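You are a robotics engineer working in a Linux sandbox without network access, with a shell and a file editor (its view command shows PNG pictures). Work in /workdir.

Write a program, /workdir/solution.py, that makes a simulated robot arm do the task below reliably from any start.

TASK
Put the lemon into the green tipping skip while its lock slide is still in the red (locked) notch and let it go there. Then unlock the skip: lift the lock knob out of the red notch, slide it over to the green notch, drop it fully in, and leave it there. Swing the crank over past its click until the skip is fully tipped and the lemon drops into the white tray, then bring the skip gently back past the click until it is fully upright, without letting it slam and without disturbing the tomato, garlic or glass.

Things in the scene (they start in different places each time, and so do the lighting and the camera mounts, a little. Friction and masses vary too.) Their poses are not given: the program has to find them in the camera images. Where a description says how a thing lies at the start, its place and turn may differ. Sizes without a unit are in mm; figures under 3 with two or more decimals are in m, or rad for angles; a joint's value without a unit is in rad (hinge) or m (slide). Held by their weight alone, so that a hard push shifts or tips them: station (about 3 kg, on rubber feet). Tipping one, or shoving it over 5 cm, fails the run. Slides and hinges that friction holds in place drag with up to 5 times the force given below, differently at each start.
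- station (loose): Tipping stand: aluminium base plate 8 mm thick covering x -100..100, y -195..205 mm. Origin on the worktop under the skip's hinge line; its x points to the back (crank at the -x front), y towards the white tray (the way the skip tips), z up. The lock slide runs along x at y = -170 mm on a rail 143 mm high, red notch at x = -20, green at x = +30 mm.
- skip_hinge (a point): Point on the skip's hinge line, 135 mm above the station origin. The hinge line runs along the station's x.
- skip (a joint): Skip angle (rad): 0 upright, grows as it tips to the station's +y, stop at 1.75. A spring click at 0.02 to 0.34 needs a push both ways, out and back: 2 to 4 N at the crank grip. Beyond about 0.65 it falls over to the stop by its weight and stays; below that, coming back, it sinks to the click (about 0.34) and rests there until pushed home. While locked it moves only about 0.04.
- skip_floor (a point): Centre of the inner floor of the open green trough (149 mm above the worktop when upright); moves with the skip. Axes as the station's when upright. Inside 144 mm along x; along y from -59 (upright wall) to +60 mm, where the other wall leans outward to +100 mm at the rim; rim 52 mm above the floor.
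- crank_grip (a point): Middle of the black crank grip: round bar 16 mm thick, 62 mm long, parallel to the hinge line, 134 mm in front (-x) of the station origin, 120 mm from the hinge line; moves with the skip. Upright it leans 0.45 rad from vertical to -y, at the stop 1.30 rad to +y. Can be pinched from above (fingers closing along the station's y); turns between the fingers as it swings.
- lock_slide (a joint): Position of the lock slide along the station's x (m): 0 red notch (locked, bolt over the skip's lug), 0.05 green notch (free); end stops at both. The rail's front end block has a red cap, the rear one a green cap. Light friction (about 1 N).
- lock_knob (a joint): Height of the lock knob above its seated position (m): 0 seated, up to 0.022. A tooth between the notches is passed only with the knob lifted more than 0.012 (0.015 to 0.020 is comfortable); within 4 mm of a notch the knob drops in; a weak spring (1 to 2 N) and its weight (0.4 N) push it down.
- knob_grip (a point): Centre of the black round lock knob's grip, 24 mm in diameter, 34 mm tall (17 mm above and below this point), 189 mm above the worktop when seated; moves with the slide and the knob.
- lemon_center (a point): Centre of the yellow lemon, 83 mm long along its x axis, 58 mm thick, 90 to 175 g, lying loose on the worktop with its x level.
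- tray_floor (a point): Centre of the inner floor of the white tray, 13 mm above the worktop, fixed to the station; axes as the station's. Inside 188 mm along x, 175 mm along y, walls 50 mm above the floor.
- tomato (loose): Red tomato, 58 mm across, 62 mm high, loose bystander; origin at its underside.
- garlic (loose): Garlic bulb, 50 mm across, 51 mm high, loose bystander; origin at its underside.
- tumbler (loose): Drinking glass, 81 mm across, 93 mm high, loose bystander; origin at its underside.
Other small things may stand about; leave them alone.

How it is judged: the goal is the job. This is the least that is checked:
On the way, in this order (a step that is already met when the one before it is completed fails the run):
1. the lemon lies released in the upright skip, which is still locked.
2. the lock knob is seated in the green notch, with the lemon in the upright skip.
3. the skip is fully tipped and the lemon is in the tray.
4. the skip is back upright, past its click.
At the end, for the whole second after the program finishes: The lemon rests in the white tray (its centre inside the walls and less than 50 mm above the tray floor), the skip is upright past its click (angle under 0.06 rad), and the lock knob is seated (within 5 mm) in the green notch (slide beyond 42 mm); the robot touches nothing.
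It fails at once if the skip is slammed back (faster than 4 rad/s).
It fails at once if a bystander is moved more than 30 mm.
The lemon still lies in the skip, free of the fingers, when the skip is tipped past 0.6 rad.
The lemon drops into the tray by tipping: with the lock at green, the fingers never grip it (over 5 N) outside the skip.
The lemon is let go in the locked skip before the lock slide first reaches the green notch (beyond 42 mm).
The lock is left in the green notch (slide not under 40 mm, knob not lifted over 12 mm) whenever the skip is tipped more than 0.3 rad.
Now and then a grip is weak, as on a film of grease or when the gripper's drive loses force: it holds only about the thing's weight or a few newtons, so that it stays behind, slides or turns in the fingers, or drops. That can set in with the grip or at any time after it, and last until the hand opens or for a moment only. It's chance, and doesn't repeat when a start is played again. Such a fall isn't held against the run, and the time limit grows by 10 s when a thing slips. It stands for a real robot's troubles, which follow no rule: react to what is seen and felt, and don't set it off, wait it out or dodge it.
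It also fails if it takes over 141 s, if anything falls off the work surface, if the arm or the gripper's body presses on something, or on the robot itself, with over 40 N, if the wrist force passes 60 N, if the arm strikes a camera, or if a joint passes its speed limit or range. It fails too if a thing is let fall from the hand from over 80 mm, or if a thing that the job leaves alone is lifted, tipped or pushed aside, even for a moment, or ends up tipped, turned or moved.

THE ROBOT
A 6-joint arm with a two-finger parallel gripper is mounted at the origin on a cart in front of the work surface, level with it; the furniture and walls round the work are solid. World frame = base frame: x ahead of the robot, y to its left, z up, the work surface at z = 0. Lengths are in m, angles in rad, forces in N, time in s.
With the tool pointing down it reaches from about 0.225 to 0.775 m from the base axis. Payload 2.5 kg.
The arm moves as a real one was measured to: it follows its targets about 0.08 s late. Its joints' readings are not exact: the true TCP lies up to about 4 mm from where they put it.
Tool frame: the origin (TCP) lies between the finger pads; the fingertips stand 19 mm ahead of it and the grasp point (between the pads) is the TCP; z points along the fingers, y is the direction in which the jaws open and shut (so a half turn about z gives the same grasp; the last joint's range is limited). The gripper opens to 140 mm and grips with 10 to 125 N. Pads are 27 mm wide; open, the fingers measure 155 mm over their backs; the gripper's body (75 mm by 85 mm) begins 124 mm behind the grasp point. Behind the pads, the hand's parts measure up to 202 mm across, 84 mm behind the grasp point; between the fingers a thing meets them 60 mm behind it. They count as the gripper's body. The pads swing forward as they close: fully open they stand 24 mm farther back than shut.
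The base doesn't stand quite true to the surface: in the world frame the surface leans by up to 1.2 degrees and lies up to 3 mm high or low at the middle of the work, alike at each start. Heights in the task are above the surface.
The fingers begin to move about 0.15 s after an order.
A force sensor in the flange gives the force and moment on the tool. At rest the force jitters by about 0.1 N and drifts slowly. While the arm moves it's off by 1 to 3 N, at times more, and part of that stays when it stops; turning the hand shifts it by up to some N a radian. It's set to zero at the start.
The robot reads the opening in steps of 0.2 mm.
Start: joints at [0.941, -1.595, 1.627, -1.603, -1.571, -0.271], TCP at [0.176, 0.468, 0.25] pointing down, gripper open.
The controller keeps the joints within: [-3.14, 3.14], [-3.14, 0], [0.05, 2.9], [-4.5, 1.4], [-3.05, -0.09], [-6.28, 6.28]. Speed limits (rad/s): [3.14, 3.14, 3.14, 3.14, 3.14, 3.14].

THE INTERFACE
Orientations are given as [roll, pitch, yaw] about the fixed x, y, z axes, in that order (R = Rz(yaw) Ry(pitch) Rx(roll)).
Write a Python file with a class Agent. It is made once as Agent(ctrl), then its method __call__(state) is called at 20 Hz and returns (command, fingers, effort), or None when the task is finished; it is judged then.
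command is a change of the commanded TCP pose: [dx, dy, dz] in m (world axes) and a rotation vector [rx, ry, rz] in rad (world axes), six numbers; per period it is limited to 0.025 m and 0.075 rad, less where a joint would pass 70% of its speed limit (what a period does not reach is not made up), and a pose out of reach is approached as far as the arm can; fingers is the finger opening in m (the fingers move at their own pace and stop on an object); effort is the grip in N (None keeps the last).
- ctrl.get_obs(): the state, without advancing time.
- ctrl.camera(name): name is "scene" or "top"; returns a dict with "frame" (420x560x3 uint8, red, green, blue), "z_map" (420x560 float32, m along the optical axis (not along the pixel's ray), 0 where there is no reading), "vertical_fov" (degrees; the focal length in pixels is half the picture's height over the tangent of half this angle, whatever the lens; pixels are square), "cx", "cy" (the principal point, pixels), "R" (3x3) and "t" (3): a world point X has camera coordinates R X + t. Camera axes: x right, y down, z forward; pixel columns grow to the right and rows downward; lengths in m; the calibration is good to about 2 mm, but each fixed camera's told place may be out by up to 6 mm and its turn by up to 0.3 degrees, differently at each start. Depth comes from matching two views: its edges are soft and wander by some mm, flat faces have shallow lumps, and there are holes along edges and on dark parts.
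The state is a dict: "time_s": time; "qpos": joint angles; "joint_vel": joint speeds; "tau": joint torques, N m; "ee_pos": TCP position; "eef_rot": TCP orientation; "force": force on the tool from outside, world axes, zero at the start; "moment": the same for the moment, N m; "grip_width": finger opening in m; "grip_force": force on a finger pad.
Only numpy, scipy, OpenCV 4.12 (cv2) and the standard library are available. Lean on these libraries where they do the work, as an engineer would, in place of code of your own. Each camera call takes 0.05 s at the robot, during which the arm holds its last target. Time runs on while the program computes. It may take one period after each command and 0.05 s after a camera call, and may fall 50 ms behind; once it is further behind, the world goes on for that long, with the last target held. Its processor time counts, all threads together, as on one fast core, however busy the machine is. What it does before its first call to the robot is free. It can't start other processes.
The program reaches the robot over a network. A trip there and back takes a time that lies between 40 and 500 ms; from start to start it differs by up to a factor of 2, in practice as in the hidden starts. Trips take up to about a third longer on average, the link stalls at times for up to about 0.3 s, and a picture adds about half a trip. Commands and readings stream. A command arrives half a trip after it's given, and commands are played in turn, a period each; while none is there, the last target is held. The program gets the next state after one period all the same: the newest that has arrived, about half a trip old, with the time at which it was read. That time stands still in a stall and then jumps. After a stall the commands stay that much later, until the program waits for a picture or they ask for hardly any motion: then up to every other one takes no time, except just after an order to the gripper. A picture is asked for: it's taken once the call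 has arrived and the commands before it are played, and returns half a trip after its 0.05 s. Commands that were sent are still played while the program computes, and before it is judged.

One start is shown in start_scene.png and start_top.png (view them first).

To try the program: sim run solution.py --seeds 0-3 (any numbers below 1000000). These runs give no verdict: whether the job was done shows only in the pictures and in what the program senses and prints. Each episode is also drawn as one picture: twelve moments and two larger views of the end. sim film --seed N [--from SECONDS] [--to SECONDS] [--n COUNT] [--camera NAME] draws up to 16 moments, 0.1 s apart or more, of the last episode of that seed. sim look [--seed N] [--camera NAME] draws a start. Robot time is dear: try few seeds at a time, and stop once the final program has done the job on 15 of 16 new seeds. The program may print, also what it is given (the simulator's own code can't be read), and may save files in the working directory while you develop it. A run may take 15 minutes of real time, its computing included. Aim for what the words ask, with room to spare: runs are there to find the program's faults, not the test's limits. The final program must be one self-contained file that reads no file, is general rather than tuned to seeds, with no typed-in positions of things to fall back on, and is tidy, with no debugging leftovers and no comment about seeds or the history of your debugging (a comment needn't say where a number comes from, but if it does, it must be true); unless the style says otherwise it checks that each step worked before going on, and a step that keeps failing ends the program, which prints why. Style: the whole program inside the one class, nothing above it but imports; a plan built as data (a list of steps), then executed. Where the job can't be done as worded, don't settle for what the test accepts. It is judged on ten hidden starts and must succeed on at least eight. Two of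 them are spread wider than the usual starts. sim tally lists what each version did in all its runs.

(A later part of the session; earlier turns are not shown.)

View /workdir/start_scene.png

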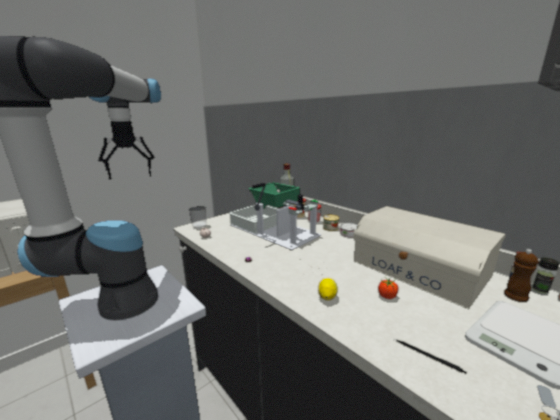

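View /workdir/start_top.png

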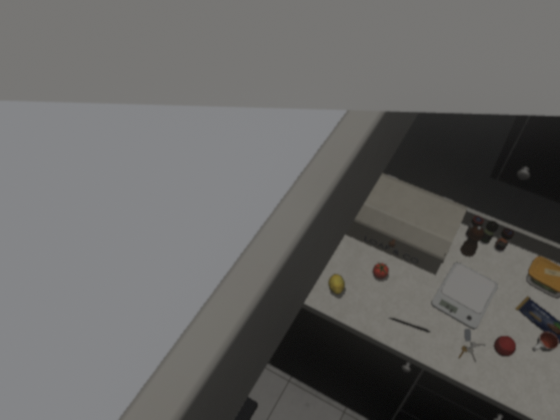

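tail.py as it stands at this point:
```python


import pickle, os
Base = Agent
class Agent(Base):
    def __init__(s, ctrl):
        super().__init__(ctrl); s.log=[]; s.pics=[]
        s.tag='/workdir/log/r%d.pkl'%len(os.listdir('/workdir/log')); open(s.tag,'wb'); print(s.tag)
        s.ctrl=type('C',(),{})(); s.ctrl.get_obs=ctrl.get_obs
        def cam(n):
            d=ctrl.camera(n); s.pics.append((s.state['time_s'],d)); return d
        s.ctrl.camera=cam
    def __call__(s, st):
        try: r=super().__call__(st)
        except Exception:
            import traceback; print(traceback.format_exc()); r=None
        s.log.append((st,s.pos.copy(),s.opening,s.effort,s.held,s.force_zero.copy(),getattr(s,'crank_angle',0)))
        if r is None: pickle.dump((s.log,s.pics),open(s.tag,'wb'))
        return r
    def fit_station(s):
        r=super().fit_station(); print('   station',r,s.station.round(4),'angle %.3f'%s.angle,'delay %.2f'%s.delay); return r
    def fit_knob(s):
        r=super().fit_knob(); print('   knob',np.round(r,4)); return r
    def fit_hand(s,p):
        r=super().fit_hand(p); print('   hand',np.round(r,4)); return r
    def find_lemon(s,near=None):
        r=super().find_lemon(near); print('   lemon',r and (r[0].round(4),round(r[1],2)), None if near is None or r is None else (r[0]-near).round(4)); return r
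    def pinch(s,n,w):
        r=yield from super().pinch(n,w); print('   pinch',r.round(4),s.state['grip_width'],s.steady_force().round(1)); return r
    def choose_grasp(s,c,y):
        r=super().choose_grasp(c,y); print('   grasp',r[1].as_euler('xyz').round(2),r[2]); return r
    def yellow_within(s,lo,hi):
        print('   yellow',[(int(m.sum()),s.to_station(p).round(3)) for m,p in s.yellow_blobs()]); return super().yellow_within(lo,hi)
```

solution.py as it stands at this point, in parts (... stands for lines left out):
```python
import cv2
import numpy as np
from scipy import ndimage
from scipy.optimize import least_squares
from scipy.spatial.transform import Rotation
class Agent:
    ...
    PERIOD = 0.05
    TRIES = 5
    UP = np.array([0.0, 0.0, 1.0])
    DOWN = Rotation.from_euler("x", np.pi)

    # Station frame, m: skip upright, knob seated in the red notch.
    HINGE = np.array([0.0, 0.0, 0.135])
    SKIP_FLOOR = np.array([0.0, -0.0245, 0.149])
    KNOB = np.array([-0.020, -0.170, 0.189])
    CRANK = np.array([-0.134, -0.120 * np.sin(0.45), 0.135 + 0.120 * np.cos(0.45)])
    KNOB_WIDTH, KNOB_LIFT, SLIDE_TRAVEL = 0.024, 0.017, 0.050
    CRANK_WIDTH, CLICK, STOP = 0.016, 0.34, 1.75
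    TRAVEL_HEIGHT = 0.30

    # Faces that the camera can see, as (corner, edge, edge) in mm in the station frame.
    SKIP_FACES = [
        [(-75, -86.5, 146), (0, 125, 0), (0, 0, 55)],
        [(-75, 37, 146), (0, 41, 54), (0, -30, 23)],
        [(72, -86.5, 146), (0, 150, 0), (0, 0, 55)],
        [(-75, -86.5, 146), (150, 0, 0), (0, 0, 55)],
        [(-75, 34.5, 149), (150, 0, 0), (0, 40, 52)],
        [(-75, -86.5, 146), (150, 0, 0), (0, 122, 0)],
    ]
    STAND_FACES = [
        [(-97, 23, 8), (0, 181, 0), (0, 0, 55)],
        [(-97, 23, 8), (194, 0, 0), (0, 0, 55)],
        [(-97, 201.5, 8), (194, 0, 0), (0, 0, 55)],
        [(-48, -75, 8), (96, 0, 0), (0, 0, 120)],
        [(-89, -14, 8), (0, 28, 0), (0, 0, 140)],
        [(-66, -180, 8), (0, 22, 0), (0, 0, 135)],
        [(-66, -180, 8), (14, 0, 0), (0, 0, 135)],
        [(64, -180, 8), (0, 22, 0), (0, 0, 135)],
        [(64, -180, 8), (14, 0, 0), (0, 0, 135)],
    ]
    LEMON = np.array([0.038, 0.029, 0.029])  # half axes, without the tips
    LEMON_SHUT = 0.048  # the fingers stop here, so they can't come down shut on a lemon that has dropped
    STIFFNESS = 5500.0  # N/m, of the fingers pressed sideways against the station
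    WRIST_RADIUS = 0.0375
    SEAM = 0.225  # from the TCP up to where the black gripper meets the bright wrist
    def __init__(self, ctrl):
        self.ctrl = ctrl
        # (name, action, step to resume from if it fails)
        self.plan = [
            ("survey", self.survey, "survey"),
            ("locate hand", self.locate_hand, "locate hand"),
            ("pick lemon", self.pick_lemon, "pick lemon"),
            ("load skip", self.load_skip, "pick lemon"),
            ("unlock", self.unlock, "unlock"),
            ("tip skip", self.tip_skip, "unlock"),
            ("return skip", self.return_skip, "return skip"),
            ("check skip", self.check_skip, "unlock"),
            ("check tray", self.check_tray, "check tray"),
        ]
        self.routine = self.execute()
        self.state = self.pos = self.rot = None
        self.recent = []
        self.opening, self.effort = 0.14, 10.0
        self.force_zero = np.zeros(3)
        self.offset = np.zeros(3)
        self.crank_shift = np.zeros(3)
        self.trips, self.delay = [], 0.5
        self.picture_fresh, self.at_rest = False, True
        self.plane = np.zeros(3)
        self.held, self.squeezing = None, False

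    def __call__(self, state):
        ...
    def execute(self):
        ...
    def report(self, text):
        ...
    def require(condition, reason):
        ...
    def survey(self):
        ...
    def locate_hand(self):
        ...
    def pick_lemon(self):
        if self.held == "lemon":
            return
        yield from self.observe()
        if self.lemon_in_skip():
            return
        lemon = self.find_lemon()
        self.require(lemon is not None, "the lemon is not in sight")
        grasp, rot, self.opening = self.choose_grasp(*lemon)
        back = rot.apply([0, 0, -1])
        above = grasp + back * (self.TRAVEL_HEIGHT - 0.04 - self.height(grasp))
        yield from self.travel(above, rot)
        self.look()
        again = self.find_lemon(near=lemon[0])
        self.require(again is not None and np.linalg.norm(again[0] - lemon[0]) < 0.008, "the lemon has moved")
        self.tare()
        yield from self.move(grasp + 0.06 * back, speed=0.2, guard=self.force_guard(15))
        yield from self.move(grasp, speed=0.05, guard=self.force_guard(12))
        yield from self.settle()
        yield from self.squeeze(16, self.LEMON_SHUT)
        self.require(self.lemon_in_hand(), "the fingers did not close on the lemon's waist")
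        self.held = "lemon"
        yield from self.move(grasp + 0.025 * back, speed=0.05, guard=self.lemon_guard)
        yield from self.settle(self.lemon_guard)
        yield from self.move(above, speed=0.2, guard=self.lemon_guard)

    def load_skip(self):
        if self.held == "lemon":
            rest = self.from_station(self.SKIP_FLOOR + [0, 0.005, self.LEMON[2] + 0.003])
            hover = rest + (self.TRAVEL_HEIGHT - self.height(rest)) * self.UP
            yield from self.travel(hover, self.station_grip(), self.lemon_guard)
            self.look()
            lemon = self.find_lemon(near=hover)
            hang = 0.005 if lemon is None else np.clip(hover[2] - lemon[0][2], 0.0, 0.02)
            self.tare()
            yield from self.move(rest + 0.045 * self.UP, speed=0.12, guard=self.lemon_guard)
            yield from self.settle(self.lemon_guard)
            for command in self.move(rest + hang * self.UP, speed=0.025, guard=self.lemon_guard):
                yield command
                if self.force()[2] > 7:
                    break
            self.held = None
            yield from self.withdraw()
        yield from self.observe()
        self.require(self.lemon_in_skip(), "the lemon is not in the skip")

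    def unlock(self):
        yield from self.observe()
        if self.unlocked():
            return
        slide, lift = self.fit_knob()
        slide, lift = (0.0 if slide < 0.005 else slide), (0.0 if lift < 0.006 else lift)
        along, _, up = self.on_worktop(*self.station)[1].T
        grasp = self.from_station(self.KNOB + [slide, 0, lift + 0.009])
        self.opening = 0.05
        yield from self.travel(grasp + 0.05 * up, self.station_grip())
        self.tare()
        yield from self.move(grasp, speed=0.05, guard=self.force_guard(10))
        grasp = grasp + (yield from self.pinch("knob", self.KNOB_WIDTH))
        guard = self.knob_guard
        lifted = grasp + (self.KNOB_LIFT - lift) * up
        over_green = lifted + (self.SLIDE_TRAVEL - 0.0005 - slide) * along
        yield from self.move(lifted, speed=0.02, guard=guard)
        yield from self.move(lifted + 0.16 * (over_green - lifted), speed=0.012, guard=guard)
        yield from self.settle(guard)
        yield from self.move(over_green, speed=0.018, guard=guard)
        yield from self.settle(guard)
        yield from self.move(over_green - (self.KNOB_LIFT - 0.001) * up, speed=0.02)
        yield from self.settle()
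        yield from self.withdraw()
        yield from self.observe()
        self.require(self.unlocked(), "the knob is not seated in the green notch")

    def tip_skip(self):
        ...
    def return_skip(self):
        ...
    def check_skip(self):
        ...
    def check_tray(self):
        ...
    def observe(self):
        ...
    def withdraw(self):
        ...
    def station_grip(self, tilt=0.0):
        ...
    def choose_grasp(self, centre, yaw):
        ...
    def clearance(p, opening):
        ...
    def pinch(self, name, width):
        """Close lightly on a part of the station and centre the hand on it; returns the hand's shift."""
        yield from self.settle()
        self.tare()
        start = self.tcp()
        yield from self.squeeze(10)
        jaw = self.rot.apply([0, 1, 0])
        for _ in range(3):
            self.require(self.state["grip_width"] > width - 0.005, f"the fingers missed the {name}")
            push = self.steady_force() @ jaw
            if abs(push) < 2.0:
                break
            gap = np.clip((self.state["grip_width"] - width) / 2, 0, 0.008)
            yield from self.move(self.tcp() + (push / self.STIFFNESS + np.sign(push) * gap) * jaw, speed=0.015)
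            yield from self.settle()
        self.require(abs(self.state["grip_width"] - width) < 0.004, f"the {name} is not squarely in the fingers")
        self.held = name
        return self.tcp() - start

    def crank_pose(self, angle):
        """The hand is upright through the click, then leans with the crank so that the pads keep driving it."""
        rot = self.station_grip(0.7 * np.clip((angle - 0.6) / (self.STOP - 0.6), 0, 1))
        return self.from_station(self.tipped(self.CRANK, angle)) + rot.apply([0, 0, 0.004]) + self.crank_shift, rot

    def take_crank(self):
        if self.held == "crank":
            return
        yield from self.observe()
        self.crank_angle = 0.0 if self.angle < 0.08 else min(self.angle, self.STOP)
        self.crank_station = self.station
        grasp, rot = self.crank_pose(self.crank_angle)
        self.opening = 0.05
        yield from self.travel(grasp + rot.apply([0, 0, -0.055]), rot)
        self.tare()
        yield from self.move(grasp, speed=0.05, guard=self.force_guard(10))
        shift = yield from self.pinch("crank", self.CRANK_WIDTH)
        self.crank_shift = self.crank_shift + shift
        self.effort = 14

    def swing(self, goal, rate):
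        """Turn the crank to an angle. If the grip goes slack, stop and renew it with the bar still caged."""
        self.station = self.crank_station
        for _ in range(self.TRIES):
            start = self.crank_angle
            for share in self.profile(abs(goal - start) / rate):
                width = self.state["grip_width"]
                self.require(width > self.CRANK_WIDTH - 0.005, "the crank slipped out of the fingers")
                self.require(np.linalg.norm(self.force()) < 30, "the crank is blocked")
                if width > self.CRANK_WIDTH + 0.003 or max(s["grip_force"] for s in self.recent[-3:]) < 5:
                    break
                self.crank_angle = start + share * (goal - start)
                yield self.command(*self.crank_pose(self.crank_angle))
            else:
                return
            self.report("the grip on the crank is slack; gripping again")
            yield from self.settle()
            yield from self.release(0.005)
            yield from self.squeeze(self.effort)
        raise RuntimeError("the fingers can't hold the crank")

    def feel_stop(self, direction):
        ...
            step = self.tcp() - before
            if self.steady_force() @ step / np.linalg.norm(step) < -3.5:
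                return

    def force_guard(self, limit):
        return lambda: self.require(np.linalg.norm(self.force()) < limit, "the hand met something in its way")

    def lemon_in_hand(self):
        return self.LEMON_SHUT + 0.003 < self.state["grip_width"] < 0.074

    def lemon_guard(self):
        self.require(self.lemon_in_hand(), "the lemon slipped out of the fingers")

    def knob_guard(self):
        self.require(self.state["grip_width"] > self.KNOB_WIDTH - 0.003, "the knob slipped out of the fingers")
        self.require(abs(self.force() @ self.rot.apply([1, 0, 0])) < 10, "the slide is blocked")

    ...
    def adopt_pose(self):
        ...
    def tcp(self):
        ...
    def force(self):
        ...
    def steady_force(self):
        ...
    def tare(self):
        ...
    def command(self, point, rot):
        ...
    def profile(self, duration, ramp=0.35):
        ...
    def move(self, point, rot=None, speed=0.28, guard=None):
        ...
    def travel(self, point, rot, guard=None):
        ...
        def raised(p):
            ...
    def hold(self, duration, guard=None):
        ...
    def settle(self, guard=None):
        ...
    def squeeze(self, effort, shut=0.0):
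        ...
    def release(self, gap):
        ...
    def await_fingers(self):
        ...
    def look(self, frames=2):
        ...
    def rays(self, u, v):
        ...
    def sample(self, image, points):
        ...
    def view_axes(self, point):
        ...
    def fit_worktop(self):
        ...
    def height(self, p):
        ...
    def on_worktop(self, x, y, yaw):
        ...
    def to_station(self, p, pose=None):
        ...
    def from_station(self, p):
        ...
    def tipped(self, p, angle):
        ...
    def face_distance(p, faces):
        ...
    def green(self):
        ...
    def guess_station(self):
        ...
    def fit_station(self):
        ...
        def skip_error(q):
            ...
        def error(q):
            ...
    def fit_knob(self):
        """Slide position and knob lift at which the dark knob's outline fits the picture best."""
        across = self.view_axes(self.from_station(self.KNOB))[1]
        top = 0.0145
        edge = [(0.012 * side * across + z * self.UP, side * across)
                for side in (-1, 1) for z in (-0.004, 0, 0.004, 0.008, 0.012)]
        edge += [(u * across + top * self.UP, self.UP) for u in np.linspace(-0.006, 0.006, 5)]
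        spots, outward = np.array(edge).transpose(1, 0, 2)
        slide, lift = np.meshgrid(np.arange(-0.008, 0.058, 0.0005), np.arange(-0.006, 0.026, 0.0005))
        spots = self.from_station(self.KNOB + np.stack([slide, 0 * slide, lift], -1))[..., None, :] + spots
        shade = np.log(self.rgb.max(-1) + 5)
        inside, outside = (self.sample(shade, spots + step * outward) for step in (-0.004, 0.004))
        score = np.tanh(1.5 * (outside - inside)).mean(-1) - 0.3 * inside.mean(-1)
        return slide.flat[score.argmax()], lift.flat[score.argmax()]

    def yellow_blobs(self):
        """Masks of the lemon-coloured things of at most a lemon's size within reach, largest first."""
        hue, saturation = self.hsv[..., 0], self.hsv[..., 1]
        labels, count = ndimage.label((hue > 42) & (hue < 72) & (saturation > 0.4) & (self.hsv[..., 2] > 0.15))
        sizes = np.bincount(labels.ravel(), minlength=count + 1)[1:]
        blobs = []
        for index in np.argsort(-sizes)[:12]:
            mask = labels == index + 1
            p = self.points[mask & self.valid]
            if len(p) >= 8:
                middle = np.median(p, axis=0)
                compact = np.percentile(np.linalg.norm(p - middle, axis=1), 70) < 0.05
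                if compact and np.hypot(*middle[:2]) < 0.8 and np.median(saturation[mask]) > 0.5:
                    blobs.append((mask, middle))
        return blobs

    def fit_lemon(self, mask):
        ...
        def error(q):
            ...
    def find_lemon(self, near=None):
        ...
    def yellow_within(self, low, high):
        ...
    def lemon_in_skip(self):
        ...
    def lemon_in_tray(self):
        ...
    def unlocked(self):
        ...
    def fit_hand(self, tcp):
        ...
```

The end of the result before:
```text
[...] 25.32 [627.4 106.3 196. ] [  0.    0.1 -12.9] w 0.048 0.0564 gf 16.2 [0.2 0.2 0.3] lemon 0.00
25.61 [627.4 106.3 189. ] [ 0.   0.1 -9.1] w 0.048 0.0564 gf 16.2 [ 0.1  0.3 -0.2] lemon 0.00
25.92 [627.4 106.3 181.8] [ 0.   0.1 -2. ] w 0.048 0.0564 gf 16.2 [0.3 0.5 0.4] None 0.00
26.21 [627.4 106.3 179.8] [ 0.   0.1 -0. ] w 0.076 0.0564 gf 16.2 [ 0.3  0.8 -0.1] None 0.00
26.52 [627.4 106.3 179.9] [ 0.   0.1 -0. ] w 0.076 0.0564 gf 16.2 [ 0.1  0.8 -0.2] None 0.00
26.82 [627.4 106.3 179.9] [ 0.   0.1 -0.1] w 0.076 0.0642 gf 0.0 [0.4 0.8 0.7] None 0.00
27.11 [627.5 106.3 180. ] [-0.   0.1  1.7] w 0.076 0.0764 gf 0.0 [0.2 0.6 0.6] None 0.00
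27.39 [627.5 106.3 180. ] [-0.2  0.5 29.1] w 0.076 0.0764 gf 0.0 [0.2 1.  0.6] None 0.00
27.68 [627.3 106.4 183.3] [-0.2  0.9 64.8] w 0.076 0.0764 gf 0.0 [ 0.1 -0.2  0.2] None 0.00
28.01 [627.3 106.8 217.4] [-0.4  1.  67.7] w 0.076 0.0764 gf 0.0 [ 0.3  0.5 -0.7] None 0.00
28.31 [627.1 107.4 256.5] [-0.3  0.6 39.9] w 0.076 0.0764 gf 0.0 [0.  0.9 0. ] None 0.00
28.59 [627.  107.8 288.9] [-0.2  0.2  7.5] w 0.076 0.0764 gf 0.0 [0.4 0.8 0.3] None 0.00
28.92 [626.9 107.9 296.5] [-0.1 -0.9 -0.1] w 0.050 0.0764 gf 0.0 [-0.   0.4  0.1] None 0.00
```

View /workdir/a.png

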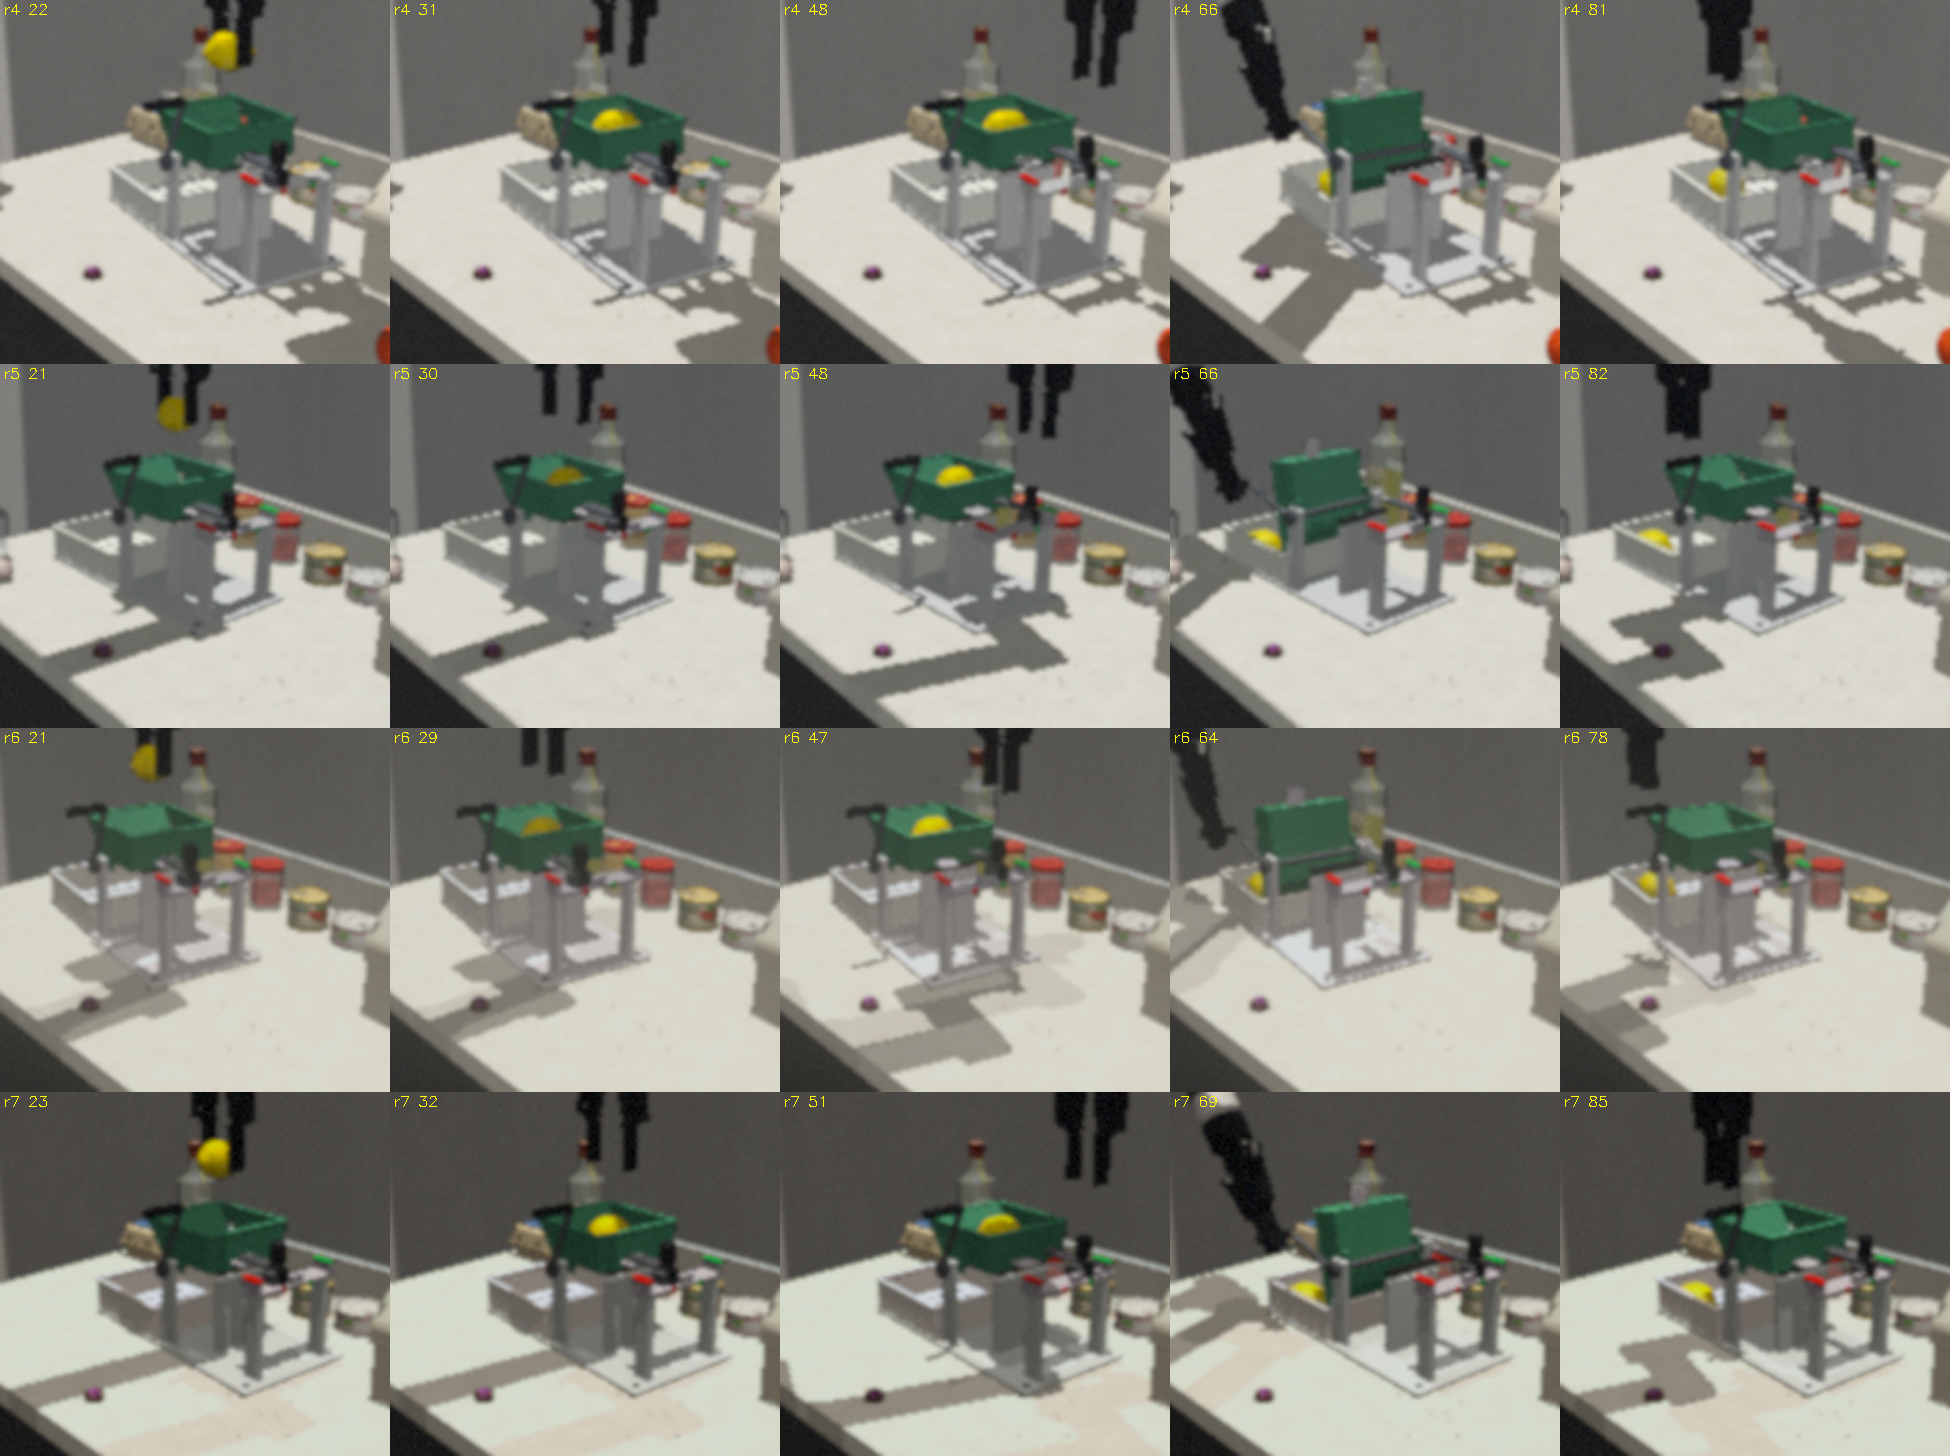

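```bash
cd /workdir; python3 - <<'E'
s=open('solution.py').read()
def rep(a,b,n=1):
    global s
    assert s.count(a)==n,(a,s.count(a)); s=s.replace(a,b)
rep("        self.crank_shift = np.zeros(3)\n","")
rep('''        grasp = grasp + (yield from self.pinch("knob", self.KNOB_WIDTH))''','''        yield from self.pinch("knob", self.KNOB_WIDTH)''')
rep('''        shift = yield from self.pinch("crank", self.CRANK_WIDTH)
        self.crank_shift = self.crank_shift + shift
''','''        yield from self.pinch("crank", self.CRANK_WIDTH)
''')
rep(" + self.crank_shift, rot",", rot")
rep("centre the hand on it; returns the hand's shift.","centre the hand on it, which refines `offset`.")
rep("        return self.tcp() - start\n","        self.offset = start - self.pos\n")
rep("top = 0.0145","top = 0.013  # where the blurred upper edge shows")
rep("(0.0 if lift < 0.006 else lift)","(0.0 if lift < 0.006 else self.TOOTH)")
rep("KNOB_WIDTH, KNOB_LIFT, SLIDE_TRAVEL = 0.024, 0.017, 0.050","KNOB_WIDTH, KNOB_LIFT, TOOTH, SLIDE_TRAVEL = 0.024, 0.017, 0.012, 0.050")
rep("if len(p) >= 8:","if len(p) >= 5:")
rep('''self.require(self.lemon_in_hand(), "the fingers did not close on the lemon's waist")''','''self.require(0.052 < self.state["grip_width"] < 0.072, "the fingers did not close on the lemon's waist")''')
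rep('''        return self.LEMON_SHUT + 0.003 < self.state["grip_width"] < 0.074''','''        return self.state["grip_width"] > self.LEMON_SHUT + 0.001''')
rep("lemon[0][2], 0.0, 0.02)","lemon[0][2], 0.0, 0.03)")
rep('''        yield from self.settle(self.lemon_guard)
        yield from self.move(above, speed''','''        yield from self.settle(self.lemon_guard)
        if self.slack():
            yield from self.move(grasp + 0.008 * back, speed=0.04)
            self.held = None
            raise RuntimeError("the grip on the lemon is slack")
        yield from self.move(above, speed''')
rep('''or max(s["grip_force"] for s in self.recent[-3:]) < 5:''','''or self.slack():''')
rep('''    def lemon_in_hand(self):''','''    def slack(self):
        return max(s["grip_force"] for s in self.recent[-3:]) < 5

    def lemon_in_hand(self):''')
rep('''"the knob slipped out of the fingers")
''','''"the knob slipped out of the fingers")
        self.require(not self.slack(), "the grip on the knob is slack")
''')
open('solution.py','w').write(s)
s=open('tail.py').read()
s=s.replace("r=yield from super().pinch(n,w); print('   pinch',r.round(4)","o=s.offset; yield from super().pinch(n,w); r=o-s.offset; print('   pinch',r.round(4)")
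s=s.replace("print('   yellow'","0 and print('   yellow'")
open('tail.py','w').write(s)
E
cat solution.py | sed -n 1,420p; cat solution.py tail.py > dev.py; sim run dev.py --seeds 10-15 | grep -v "lemon (arr\|done$"
```

```text
import cv2
import numpy as np
from scipy import ndimage
from scipy.optimize import least_squares
from scipy.spatial.transform import Rotation


class Agent:
    """Loads the lemon into the skip, unlocks the skip, tips it and brings it back.

    The plan is a list of steps. Each is a generator that yields one command per period and raises
    RuntimeError if its check fails. Things are located in the world as the camera sees it; `offset`,
    measured by looking at the hand, carries them over to the arm's own coordinates.
    """

    PERIOD = 0.05
    TRIES = 5
    UP = np.array([0.0, 0.0, 1.0])
    DOWN = Rotation.from_euler("x", np.pi)

    # Station frame, m: skip upright, knob seated in the red notch.
    HINGE = np.array([0.0, 0.0, 0.135])
    SKIP_FLOOR = np.array([0.0, -0.0245, 0.149])
    KNOB = np.array([-0.020, -0.170, 0.189])
    CRANK = np.array([-0.134, -0.120 * np.sin(0.45), 0.135 + 0.120 * np.cos(0.45)])
    KNOB_WIDTH, KNOB_LIFT, TOOTH, SLIDE_TRAVEL = 0.024, 0.017, 0.012, 0.050
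    CRANK_WIDTH, CLICK, STOP = 0.016, 0.34, 1.75
    TRAVEL_HEIGHT = 0.30

    # Faces that the camera can see, as (corner, edge, edge) in mm in the station frame.
    SKIP_FACES = [
        [(-75, -86.5, 146), (0, 125, 0), (0, 0, 55)],
        [(-75, 37, 146), (0, 41, 54), (0, -30, 23)],
        [(72, -86.5, 146), (0, 150, 0), (0, 0, 55)],
        [(-75, -86.5, 146), (150, 0, 0), (0, 0, 55)],
        [(-75, 34.5, 149), (150, 0, 0), (0, 40, 52)],
        [(-75, -86.5, 146), (150, 0, 0), (0, 122, 0)],
    ]
    STAND_FACES = [
        [(-97, 23, 8), (0, 181, 0), (0, 0, 55)],
        [(-97, 23, 8), (194, 0, 0), (0, 0, 55)],
        [(-97, 201.5, 8), (194, 0, 0), (0, 0, 55)],
        [(-48, -75, 8), (96, 0, 0), (0, 0, 120)],
        [(-89, -14, 8), (0, 28, 0), (0, 0, 140)],
        [(-66, -180, 8), (0, 22, 0), (0, 0, 135)],
        [(-66, -180, 8), (14, 0, 0), (0, 0, 135)],
        [(64, -180, 8), (0, 22, 0), (0, 0, 135)],
        [(64, -180, 8), (14, 0, 0), (0, 0, 135)],
    ]

    LEMON = np.array([0.038, 0.029, 0.029])  # half axes, without the tips
    LEMON_SHUT = 0.048  # the fingers stop here, so they can't come down shut on a lemon that has dropped
    STIFFNESS = 5500.0  # N/m, of the fingers pressed sideways against the station
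    WRIST_RADIUS = 0.0375
    SEAM = 0.225  # from the TCP up to where the black gripper meets the bright wrist

    def __init__(self, ctrl):
        self.ctrl = ctrl
        # (name, action, step to resume from if it fails)
        self.plan = [
            ("survey", self.survey, "survey"),
            ("locate hand", self.locate_hand, "locate hand"),
            ("pick lemon", self.pick_lemon, "pick lemon"),
            ("load skip", self.load_skip, "pick lemon"),
            ("unlock", self.unlock, "unlock"),
            ("tip skip", self.tip_skip, "unlock"),
            ("return skip", self.return_skip, "return skip"),
            ("check skip", self.check_skip, "unlock"),
            ("check tray", self.check_tray, "check tray"),
        ]
        self.routine = self.execute()
        self.state = self.pos = self.rot = None
        self.recent = []
        self.opening, self.effort = 0.14, 10.0
        self.force_zero = np.zeros(3)
        self.offset = np.zeros(3)
        self.trips, self.delay = [], 0.5
        self.picture_fresh, self.at_rest = False, True
        self.plane = np.zeros(3)
        self.held, self.squeezing = None, False

    def __call__(self, state):
        self.state = state
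        if not self.recent or state["time_s"] > self.recent[-1]["time_s"]:
            self.recent = self.recent[-5:] + [state]
        if self.pos is None:
            self.adopt_pose()
        command = next(self.routine, None)
        return None if command is None else (command, self.opening, self.effort)

    def execute(self):
        names = [step[0] for step in self.plan]
        failures = dict.fromkeys(names, 0)
        index = 0
        while index < len(self.plan):
            name, action, resume = self.plan[index]
            try:
                yield from action()
                self.report(f"{name}: done")
                index += 1
            except RuntimeError as reason:
                self.report(f"{name}: {reason}")
                failures[name] += 1
                yield from self.withdraw()
                self.picture_fresh = False
                if failures[name] >= self.TRIES:
                    self.report(f"giving up: '{name}' failed {self.TRIES} times, last because {reason}")
                    return
                index = names.index(resume)

    def report(self, text):
        print(f"{self.state['time_s']:6.1f} s  {text}")

    @staticmethod
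    def require(condition, reason):
        if not condition:
            raise RuntimeError(reason)

    # ------------------------------------------------------------------ steps

    def survey(self):
        yield from self.hold(0.05)
        self.look(3)
        self.fit_worktop()
        self.require(self.guess_station() and self.fit_station(), "the station is not in sight")
        self.require(self.find_lemon() is not None, "the lemon is not in sight")

    def locate_hand(self):
        spot = self.from_station([-0.08, -0.17, self.TRAVEL_HEIGHT])
        self.opening = 0.09
        yield from self.travel(spot, self.station_grip())
        self.look()
        offset = self.fit_hand(self.pos)
        self.require(offset is not None and np.linalg.norm(offset) < 0.025, "the hand is not seen where expected")
        self.offset = offset

    def pick_lemon(self):
        if self.held == "lemon":
            return
        yield from self.observe()
        if self.lemon_in_skip():
            return
        lemon = self.find_lemon()
        self.require(lemon is not None, "the lemon is not in sight")
        grasp, rot, self.opening = self.choose_grasp(*lemon)
        back = rot.apply([0, 0, -1])
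        above = grasp + back * (self.TRAVEL_HEIGHT - 0.04 - self.height(grasp))
        yield from self.travel(above, rot)
        self.look()
        again = self.find_lemon(near=lemon[0])
        self.require(again is not None and np.linalg.norm(again[0] - lemon[0]) < 0.008, "the lemon has moved")
        self.tare()
        yield from self.move(grasp + 0.06 * back, speed=0.2, guard=self.force_guard(15))
        yield from self.move(grasp, speed=0.05, guard=self.force_guard(12))
        yield from self.settle()
        yield from self.squeeze(16, self.LEMON_SHUT)
        self.require(0.052 < self.state["grip_width"] < 0.072, "the fingers did not close on the lemon's waist")
        self.held = "lemon"
        yield from self.move(grasp + 0.025 * back, speed=0.05, guard=self.lemon_guard)
        yield from self.settle(self.lemon_guard)
        if self.slack():
            yield from self.move(grasp + 0.008 * back, speed=0.04)
            self.held = None
            raise RuntimeError("the grip on the lemon is slack")
        yield from self.move(above, speed=0.2, guard=self.lemon_guard)

    def load_skip(self):
        if self.held == "lemon":
            rest = self.from_station(self.SKIP_FLOOR + [0, 0.005, self.LEMON[2] + 0.003])
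            hover = rest + (self.TRAVEL_HEIGHT - self.height(rest)) * self.UP
            yield from self.travel(hover, self.station_grip(), self.lemon_guard)
            self.look()
            lemon = self.find_lemon(near=hover)
            hang = 0.005 if lemon is None else np.clip(hover[2] - lemon[0][2], 0.0, 0.03)
            self.tare()
            yield from self.move(rest + 0.045 * self.UP, speed=0.12, guard=self.lemon_guard)
            yield from self.settle(self.lemon_guard)
            for command in self.move(rest + hang * self.UP, speed=0.025, guard=self.lemon_guard):
                yield command
                if self.force()[2] > 7:
                    break
            self.held = None
            yield from self.withdraw()
        yield from self.observe()
        self.require(self.lemon_in_skip(), "the lemon is not in the skip")

    def unlock(self):
        yield from self.observe()
        if self.unlocked():
            return
        slide, lift = self.fit_knob()
        slide, lift = (0.0 if slide < 0.005 else slide), (0.0 if lift < 0.006 else self.TOOTH)
        along, _, up = self.on_worktop(*self.station)[1].T
        grasp = self.from_station(self.KNOB + [slide, 0, lift + 0.009])
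        self.opening = 0.05
        yield from self.travel(grasp + 0.05 * up, self.station_grip())
        self.tare()
        yield from self.move(grasp, speed=0.05, guard=self.force_guard(10))
        yield from self.pinch("knob", self.KNOB_WIDTH)
        guard = self.knob_guard
        lifted = grasp + (self.KNOB_LIFT - lift) * up
        over_green = lifted + (self.SLIDE_TRAVEL - 0.0005 - slide) * along
        yield from self.move(lifted, speed=0.02, guard=guard)
        yield from self.move(lifted + 0.16 * (over_green - lifted), speed=0.012, guard=guard)
        yield from self.settle(guard)
        yield from self.move(over_green, speed=0.018, guard=guard)
        yield from self.settle(guard)
        yield from self.move(over_green - (self.KNOB_LIFT - 0.001) * up, speed=0.02)
        yield from self.settle()
        yield from self.withdraw()
        yield from self.observe()
        self.require(self.unlocked(), "the knob is not seated in the green notch")

    def tip_skip(self):
        yield from self.take_crank()
        if self.crank_angle < self.CLICK:
            yield from self.swing(self.CLICK + 0.08, 0.22)
        yield from self.swing(self.STOP - 0.04, 0.33)
        yield from self.feel_stop(+1)
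        yield from self.observe()
        self.require(self.angle > self.STOP - 0.08, f"the skip tipped only to {self.angle:.2f} rad")

    def return_skip(self):
        yield from self.take_crank()
        if self.crank_angle > self.CLICK + 0.1:
            yield from self.swing(self.CLICK + 0.1, 0.35)
        yield from self.swing(0.03, 0.15)
        yield from self.feel_stop(-1)
        yield from self.withdraw()
        yield from self.observe()
        self.require(self.angle < 0.06, f"the skip still leans {self.angle:.2f} rad")

    def check_skip(self):
        yield from self.observe()
        self.require(not self.lemon_in_skip(), "the lemon stayed in the skip")
        self.require(self.unlocked(), "the knob has left the green notch")

    def check_tray(self):
        yield from self.observe()
        self.require(self.lemon_in_tray(), "the lemon is not seen in the tray")

    # ------------------------------------------------------------------ handling

    def observe(self):
        """Take a picture unless nothing has moved since the last, and update the station's state."""
        if not self.picture_fresh:
            yield from self.settle()
            self.look()
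        self.require(self.fit_station(), "the station is not in sight")

    def withdraw(self):
        """Let go of anything but a carried lemon, and back out along the fingers."""
        yield from self.settle()
        if self.held == "lemon" and self.lemon_in_hand():
            return
        if self.squeezing:
            yield from self.release(0.02)
        self.held = None
        rise = self.TRAVEL_HEIGHT - self.height(self.tcp())
        if rise > 0.005:
            yield from self.move(self.tcp() + self.rot.apply([0, 0, -rise]), speed=0.13)

    def station_grip(self, tilt=0.0):
        """Hand pointing down with the jaws along the station's y, leaning by tilt towards the tray."""
        return self.lean * Rotation.from_euler("xz", [-tilt, self.station[2]]) * self.DOWN

    def choose_grasp(self, centre, yaw):
        """Grasp across the lemon's waist that keeps the hand clear of everything seen around it."""
        p = self.points[self.solid]
        p = p[(self.height(p) > 0.012) & (self.height(p) < 0.26) & (np.linalg.norm((p - centre)[:, :2], axis=1) < 0.25)]
        p = p[np.linalg.norm(p - centre, axis=1) > 0.05]
        p = np.vstack([p, p + 0.015 * self.view_axes(centre)[0]])
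        grasp = centre + 0.002 * self.UP
        yaw = self.station[2] + (yaw - self.station[2] + np.pi / 2) % np.pi - np.pi / 2
        options = []
        for turn in (0, -0.2, 0.2, -0.4, 0.4):
            for tilt in (0, -0.25, 0.25, -0.5, 0.5):
                rot = Rotation.from_euler("yz", [tilt, yaw + turn]) * self.DOWN
                if rot.apply([0, 0, -1])[:2] @ grasp[:2] > 0.25 * np.hypot(*grasp[:2]):
                    continue
                local = rot.apply(p - grasp, inverse=True)
                for opening in (0.092, 0.078):
                    room = self.clearance(local, opening)
                    merit = min(room, 0.016) - 0.012 * (abs(turn) + abs(tilt)) + 0.15 * opening
                    options.append((merit, room, rot, opening))
        _, room, rot, opening = max(options, key=lambda option: option[0])
        self.require(room > 0.002, "there is no room to grasp the lemon")
        return grasp, rot, opening

    @staticmethod
    def clearance(p, opening):
        """Least gap between tool-frame points and the space that the hand sweeps on its way in."""
        x, y, behind = abs(p[:, 0]), abs(p[:, 1]), -p[:, 2]
        fingers = np.max([x - 0.014, y - opening / 2 - 0.014, -0.019 - behind], axis=0)
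        links = np.max([x - 0.020, y - opening / 2 - 0.036, 0.055 - behind], axis=0)
        body = np.maximum(np.hypot(x, y) - 0.045, 0.124 - behind)
        return np.min([fingers, links, body], initial=1.0)

    def pinch(self, name, width):
        """Close lightly on a part of the station and centre the hand on it, which refines `offset`."""
        yield from self.settle()
        self.tare()
        start = self.tcp()
        yield from self.squeeze(10)
        jaw = self.rot.apply([0, 1, 0])
        for _ in range(3):
            self.require(self.state["grip_width"] > width - 0.005, f"the fingers missed the {name}")
            push = self.steady_force() @ jaw
            if abs(push) < 2.0:
                break
            gap = np.clip((self.state["grip_width"] - width) / 2, 0, 0.008)
            yield from self.move(self.tcp() + (push / self.STIFFNESS + np.sign(push) * gap) * jaw, speed=0.015)
            yield from self.settle()
        self.require(abs(self.state["grip_width"] - width) < 0.004, f"the {name} is not squarely in the fingers")
        self.held = name
        self.offset = start - self.pos

    def crank_pose(self, angle):
        """The hand is upright through the click, then leans with the crank so that the pads keep driving it."""
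        rot = self.station_grip(0.7 * np.clip((angle - 0.6) / (self.STOP - 0.6), 0, 1))
        return self.from_station(self.tipped(self.CRANK, angle)) + rot.apply([0, 0, 0.004]), rot

    def take_crank(self):
        if self.held == "crank":
            return
        yield from self.observe()
        self.crank_angle = 0.0 if self.angle < 0.08 else min(self.angle, self.STOP)
        self.crank_station = self.station
        grasp, rot = self.crank_pose(self.crank_angle)
        self.opening = 0.05
        yield from self.travel(grasp + rot.apply([0, 0, -0.055]), rot)
        self.tare()
        yield from self.move(grasp, speed=0.05, guard=self.force_guard(10))
        yield from self.pinch("crank", self.CRANK_WIDTH)
        self.effort = 14

    def swing(self, goal, rate):
        """Turn the crank to an angle. If the grip goes slack, stop and renew it with the bar still caged."""
        self.station = self.crank_station
        for _ in range(self.TRIES):
            start = self.crank_angle
            for share in self.profile(abs(goal - start) / rate):
                width = self.state["grip_width"]
                self.require(width > self.CRANK_WIDTH - 0.005, "the crank slipped out of the fingers")
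                self.require(np.linalg.norm(self.force()) < 30, "the crank is blocked")
                if width > self.CRANK_WIDTH + 0.003 or self.slack():
                    break
                self.crank_angle = start + share * (goal - start)
                yield self.command(*self.crank_pose(self.crank_angle))
            else:
                return
            self.report("the grip on the crank is slack; gripping again")
            yield from self.settle()
            yield from self.release(0.005)
            yield from self.squeeze(self.effort)
        raise RuntimeError("the fingers can't hold the crank")

    def feel_stop(self, direction):
        """Ease the crank on in small steps until the skip's end stop is felt."""
        yield from self.settle()
        self.tare()
        for _ in range(7):
            before = self.tcp()
            yield from self.swing(self.crank_angle + 0.011 * direction, 0.3)
            yield from self.settle()
            step = self.tcp() - before
            if self.steady_force() @ step / np.linalg.norm(step) < -3.5:
                return

    def force_guard(self, limit):
        return lambda: self.require(np.linalg.norm(self.force()) < limit, "the hand met something in its way")

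    def slack(self):
        return max(s["grip_force"] for s in self.recent[-3:]) < 5

    def lemon_in_hand(self):
        return self.state["grip_width"] > self.LEMON_SHUT + 0.001

    def lemon_guard(self):
        self.require(self.lemon_in_hand(), "the lemon slipped out of the fingers")

    def knob_guard(self):
        self.require(self.state["grip_width"] > self.KNOB_WIDTH - 0.003, "the knob slipped out of the fingers")
        self.require(not self.slack(), "the grip on the knob is slack")
        self.require(abs(self.force() @ self.rot.apply([1, 0, 0])) < 10, "the slide is blocked")

    # ------------------------------------------------------------------ moving

    def adopt_pose(self):
        self.pos = np.array(self.state["ee_pos"], float)
        self.rot = Rotation.from_euler("xyz", self.state["eef_rot"])

    def tcp(self):
        return self.pos + self.offset

    def force(self):
        return self.state["force"] - self.force_zero

    def steady_force(self):
        return np.mean([s["force"] for s in self.recent[-3:]], axis=0) - self.force_zero

    def tare(self):
        self.force_zero = self.force_zero + self.steady_force()

    def command(self, point, rot):
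        pos = point - self.offset
        change = np.r_[pos - self.pos, (rot * self.rot.inv()).as_rotvec()]
        self.pos, self.rot = pos, rot
        self.picture_fresh = self.at_rest = False
        return change

    def profile(self, duration, ramp=0.35):
        """Share of the way at each period: even speed between gentle ramps."""
        t = np.arange(self.PERIOD / 2, duration + ramp, self.PERIOD)
        speed = np.clip(np.minimum(t, duration + ramp - t) / ramp, 0.01, 1)
        return np.cumsum(speed) / speed.sum()

    def move(self, point, rot=None, speed=0.28, guard=None):
        start, start_rot = self.tcp(), self.rot
        turn = np.zeros(3) if rot is None else (rot * start_rot.inv()).as_rotvec()
seed 10: ran (89.39 s, 0.69 s of it while the program computed)
  peaks (forces smoothed over 0.04 s; joint_speed as a share of its limit): {'wrist_N': 12.81, 'joint_speed': 0.42}
  printed:
    /workdir/log/r8.pkl
       station True [ 0.6428  0.0099 -0.1491] angle 0.006 delay 0.47
       hand [-0.0008  0.0037  0.005 ]
       station True [ 0.6431  0.0097 -0.1521] angle 0.007 delay 0.47
       grasp [3.14 0.   0.63] 0.092
       station True [ 0.6431  0.0099 -0.1511] angle -0.000 delay 0.47
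       station True [ 0.6431  0.0099 -0.1511] angle -0.000 delay 0.47
       knob [0.0015 0.003 ]
       knob [0.0015 0.003 ]
       pinch [ 0.0002  0.0016 -0.    ] 0.023 [-0.8  1.1  3. ]
       station True [ 0.6429  0.0099 -0.1501] angle 0.009 delay 0.47
       knob [0.0495 0.004 ]
       station True [ 0.6429  0.0099 -0.1501] angle 0.009 delay 0.47
       pinch [ 0.0001  0.0005 -0.    ] 0.01518 [-0.1  0.5  0.7]
       station True [ 0.643   0.0099 -0.1509] angle 1.757 delay 0.47
       station True [ 0.643   0.0095 -0.1515] angle 0.009 delay 0.47
       station True [ 0.643   0.0095 -0.1515] angle 0.009 delay 0.47
       knob [0.049 0.004]
       station True [ 0.643   0.0095 -0.1515] angle 0.009 delay 0.47
seed 11: ran (80.92 s, 0.68 s of it while the program computed)
  peaks (forces smoothed over 0.04 s; joint_speed as a share of its limit): {'wrist_N': 16.42, 'joint_speed': 0.26}
  printed:
    /workdir/log/r10.pkl
       station True [ 0.5614  0.005  -0.2019] angle 0.003 delay 0.37
       hand [-0.0033  0.0052 -0.0015]
       station True [ 0.5616  0.005  -0.2014] angle 0.004 delay 0.36
       grasp [ 3.14  0.   -0.35] 0.092
       station True [ 0.5616  0.0051 -0.2013] angle 0.006 delay 0.37
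       station True [ 0.5616  0.0051 -0.2013] angle 0.006 delay 0.37
       knob [-0.0005  0.    ]
       knob [-0.0005  0.    ]
       pinch [ 0.0006  0.0031 -0.    ] 0.02323 [-0.2  1.2  4.7]
       station True [ 0.5615  0.0043 -0.2019] angle 0.004 delay 0.37
       knob [0.049 0.   ]
       station True [ 0.5615  0.0043 -0.2019] angle 0.004 delay 0.37
       pinch [ 0.0002  0.0009 -0.    ] 0.01518 [-0.6  0.3  1.3]
       station True [ 0.5613  0.0041 -0.2031] angle 1.777 delay 0.37
       station True [ 0.5616  0.0041 -0.2034] angle 0.006 delay 0.37
       station True [ 0.5616  0.0041 -0.2034] angle 0.006 delay 0.37
       knob [0.049 0.   ]
       station True [ 0.5616  0.0041 -0.2034] angle 0.006 delay 0.37
seed 12: ran (87.01 s, 0.75 s of it while the program computed)
  peaks (forces smoothed over 0.04 s; joint_speed as a share of its limit): {'wrist_N': 20.0, 'joint_speed': 0.22}
  printed:
    /workdir/log/r9.pkl
       station True [ 0.6119  0.1291 -0.1356] angle 0.002 delay 0.44
       hand [-0.0029  0.0031 -0.0005]
       station True [ 0.6119  0.1289 -0.1346] angle 0.002 delay 0.44
       grasp [ 3.14  0.   -0.8 ] 0.092
       station True [ 0.6114  0.1288 -0.1324] angle 0.003 delay 0.44
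       station True [ 0.6114  0.1288 -0.1324] angle 0.003 delay 0.44
       knob [-0.0005 -0.006 ]
       knob [-0.0005 -0.006 ]
       pinch [ 0.0006  0.0043 -0.0001] 0.02323 [-1.6  1.8  6.1]
       station True [ 0.6117  0.1289 -0.1339] angle -0.003 delay 0.44
       knob [0.0465 0.0045]
       station True [ 0.6117  0.1289 -0.1339] angle -0.003 delay 0.44
       pinch [ 0.0001  0.0008 -0.    ] 0.01518 [-0.7  0.1  1.9]
       station True [ 0.6113  0.13   -0.1352] angle 1.752 delay 0.44
       station True [ 0.6121  0.1289 -0.137 ] angle 0.009 delay 0.44
       station True [ 0.6121  0.1289 -0.137 ] angle 0.009 delay 0.44
       knob [0.0465 0.0045]
       station True [ 0.6121  0.1289 -0.137 ] angle 0.009 delay 0.44
seed 13: ran (75.32 s, 0.75 s of it while the program computed)
  peaks (forces smoothed over 0.04 s; joint_speed as a share of its limit): {'wrist_N': 18.3, 'joint_speed': 0.42}
  printed:
    /workdir/log/r11.pkl
       station True [ 0.5437  0.1509 -0.1004] angle -0.010 delay 0.27
       hand [-0.0047  0.0053  0.002 ]
       station True [ 0.5434  0.1508 -0.0999] angle -0.009 delay 0.27
       grasp [3.14 0.   0.57] 0.092
       station True [ 0.5435  0.1508 -0.1001] angle 0.001 delay 0.27
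       station True [ 0.5435  0.1508 -0.1001] angle 0.001 delay 0.27
       knob [0.     0.0025]
       knob [0.     0.0025]
       pinch [ 0.0004  0.0039 -0.    ] 0.02323 [-0.7  1.1  6.1]
       station True [ 0.5439  0.1504 -0.1027] angle 0.002 delay 0.27
       knob [ 0.0485 -0.001 ]
       station True [ 0.5439  0.1504 -0.1026] angle 0.002 delay 0.27
       pinch [ 0.      0.0004 -0.    ] 0.01518 [-0.2 -0.1  1.1]
       station True [ 0.5441  0.1506 -0.1027] angle 1.756 delay 0.27
       station True [ 0.5437  0.1506 -0.1019] angle -0.003 delay 0.27
       station True [ 0.5437  0.1506 -0.1019] angle -0.003 delay 0.27
       knob [ 0.0485 -0.003 ]
       station True [ 0.5437  0.1506 -0.1019] angle -0.003 delay 0.27
seed 14: ran (75.94 s, 0.71 s of it while the program computed)
  peaks (forces smoothed over 0.04 s; joint_speed as a share of its limit): {'wrist_N': 15.58, 'joint_speed': 0.3}
  printed:
    /workdir/log/r12.pkl
       station True [0.656  0.1976 0.1634] angle -0.006 delay 0.29
       hand [-0.0025  0.0103  0.0045]
       station True [0.6561 0.1975 0.1647] angle 0.002 delay 0.28
       grasp [ 3.14  0.   -0.76] 0.092
       station True [0.6562 0.1975 0.1652] angle -0.001 delay 0.28
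       station True [0.6562 0.1975 0.1652] angle -0.001 delay 0.28
       knob [0.003  0.0015]
       knob [0.003  0.0015]
       pinch [-0.0001  0.0007 -0.    ] 0.02323 [-0.8  1.3  2.2]
       station True [0.6562 0.1978 0.1651] angle -0.003 delay 0.28
       knob [0.0495 0.0045]
       station True [0.6562 0.1978 0.1651] angle -0.003 delay 0.28
       pinch [-0.0001  0.0007 -0.    ] 0.01518 [-0.8  0.7  1.2]
       station True [0.6565 0.1975 0.1658] angle 1.782 delay 0.28
       station True [0.6561 0.1976 0.167 ] angle -0.002 delay 0.28
       station True [0.6561 0.1976 0.167 ] angle -0.003 delay 0.28
       knob [0.049 0.005]
       station True [0.6561 0.1976 0.167 ] angle -0.003 delay 0.28
seed 15: ran (74.96 s, 0.71 s of it while the program computed)
  peaks (forces smoothed over 0.04 s; joint_speed as a share of its limit): {'wrist_N': 13.45, 'joint_speed': 0.46}
  printed:
    /workdir/log/r13.pkl
       station True [ 0.6278  0.0689 -0.1988] angle 0.002 delay 0.25
       hand [-0.0005 -0.0027  0.001 ]
       station True [ 0.628   0.0688 -0.1986] angle 0.002 delay 0.25
       grasp [3.14 0.   1.16] 0.092
       station True [ 0.6279  0.069  -0.1998] angle 0.009 delay 0.25
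       station True [ 0.6279  0.069  -0.1998] angle 0.009 delay 0.25
       knob [ 0.0005 -0.0015]
       knob [ 0.0005 -0.0015]
       pinch [ 0.0001  0.0007 -0.    ] 0.023 [-0.2  1.7  2. ]
       station True [ 0.628   0.069  -0.2007] angle 0.004 delay 0.26
       knob [ 0.048 -0.001]
       station True [ 0.628   0.069  -0.2007] angle 0.004 delay 0.26
       pinch [0. 0. 0.] 0.01518 [-0.1  0.9  0.8]
       station True [ 0.6281  0.0689 -0.1994] angle 1.767 delay 0.26
       station True [ 0.628   0.0685 -0.2003] angle 0.006 delay 0.26
       station True [ 0.628   0.0685 -0.2003] angle 0.006 delay 0.26
       knob [ 0.047 -0.001]
       station True [ 0.628   0.0685 -0.2003] angle 0.006 delay 0.26
seed 10 drawn, picture: /workdir/pics/film_27_10.png
seed 11 drawn, picture: /workdir/pics/film_27_11.png
seed 12 drawn, picture: /workdir/pics/film_27_12.png
seed 13 drawn, picture: /workdir/pics/film_27_13.png
seed 14 drawn, picture: /workdir/pics/film_27_14.png
seed 15 drawn, picture: /workdir/pics/film_27_15.png
6 run
```

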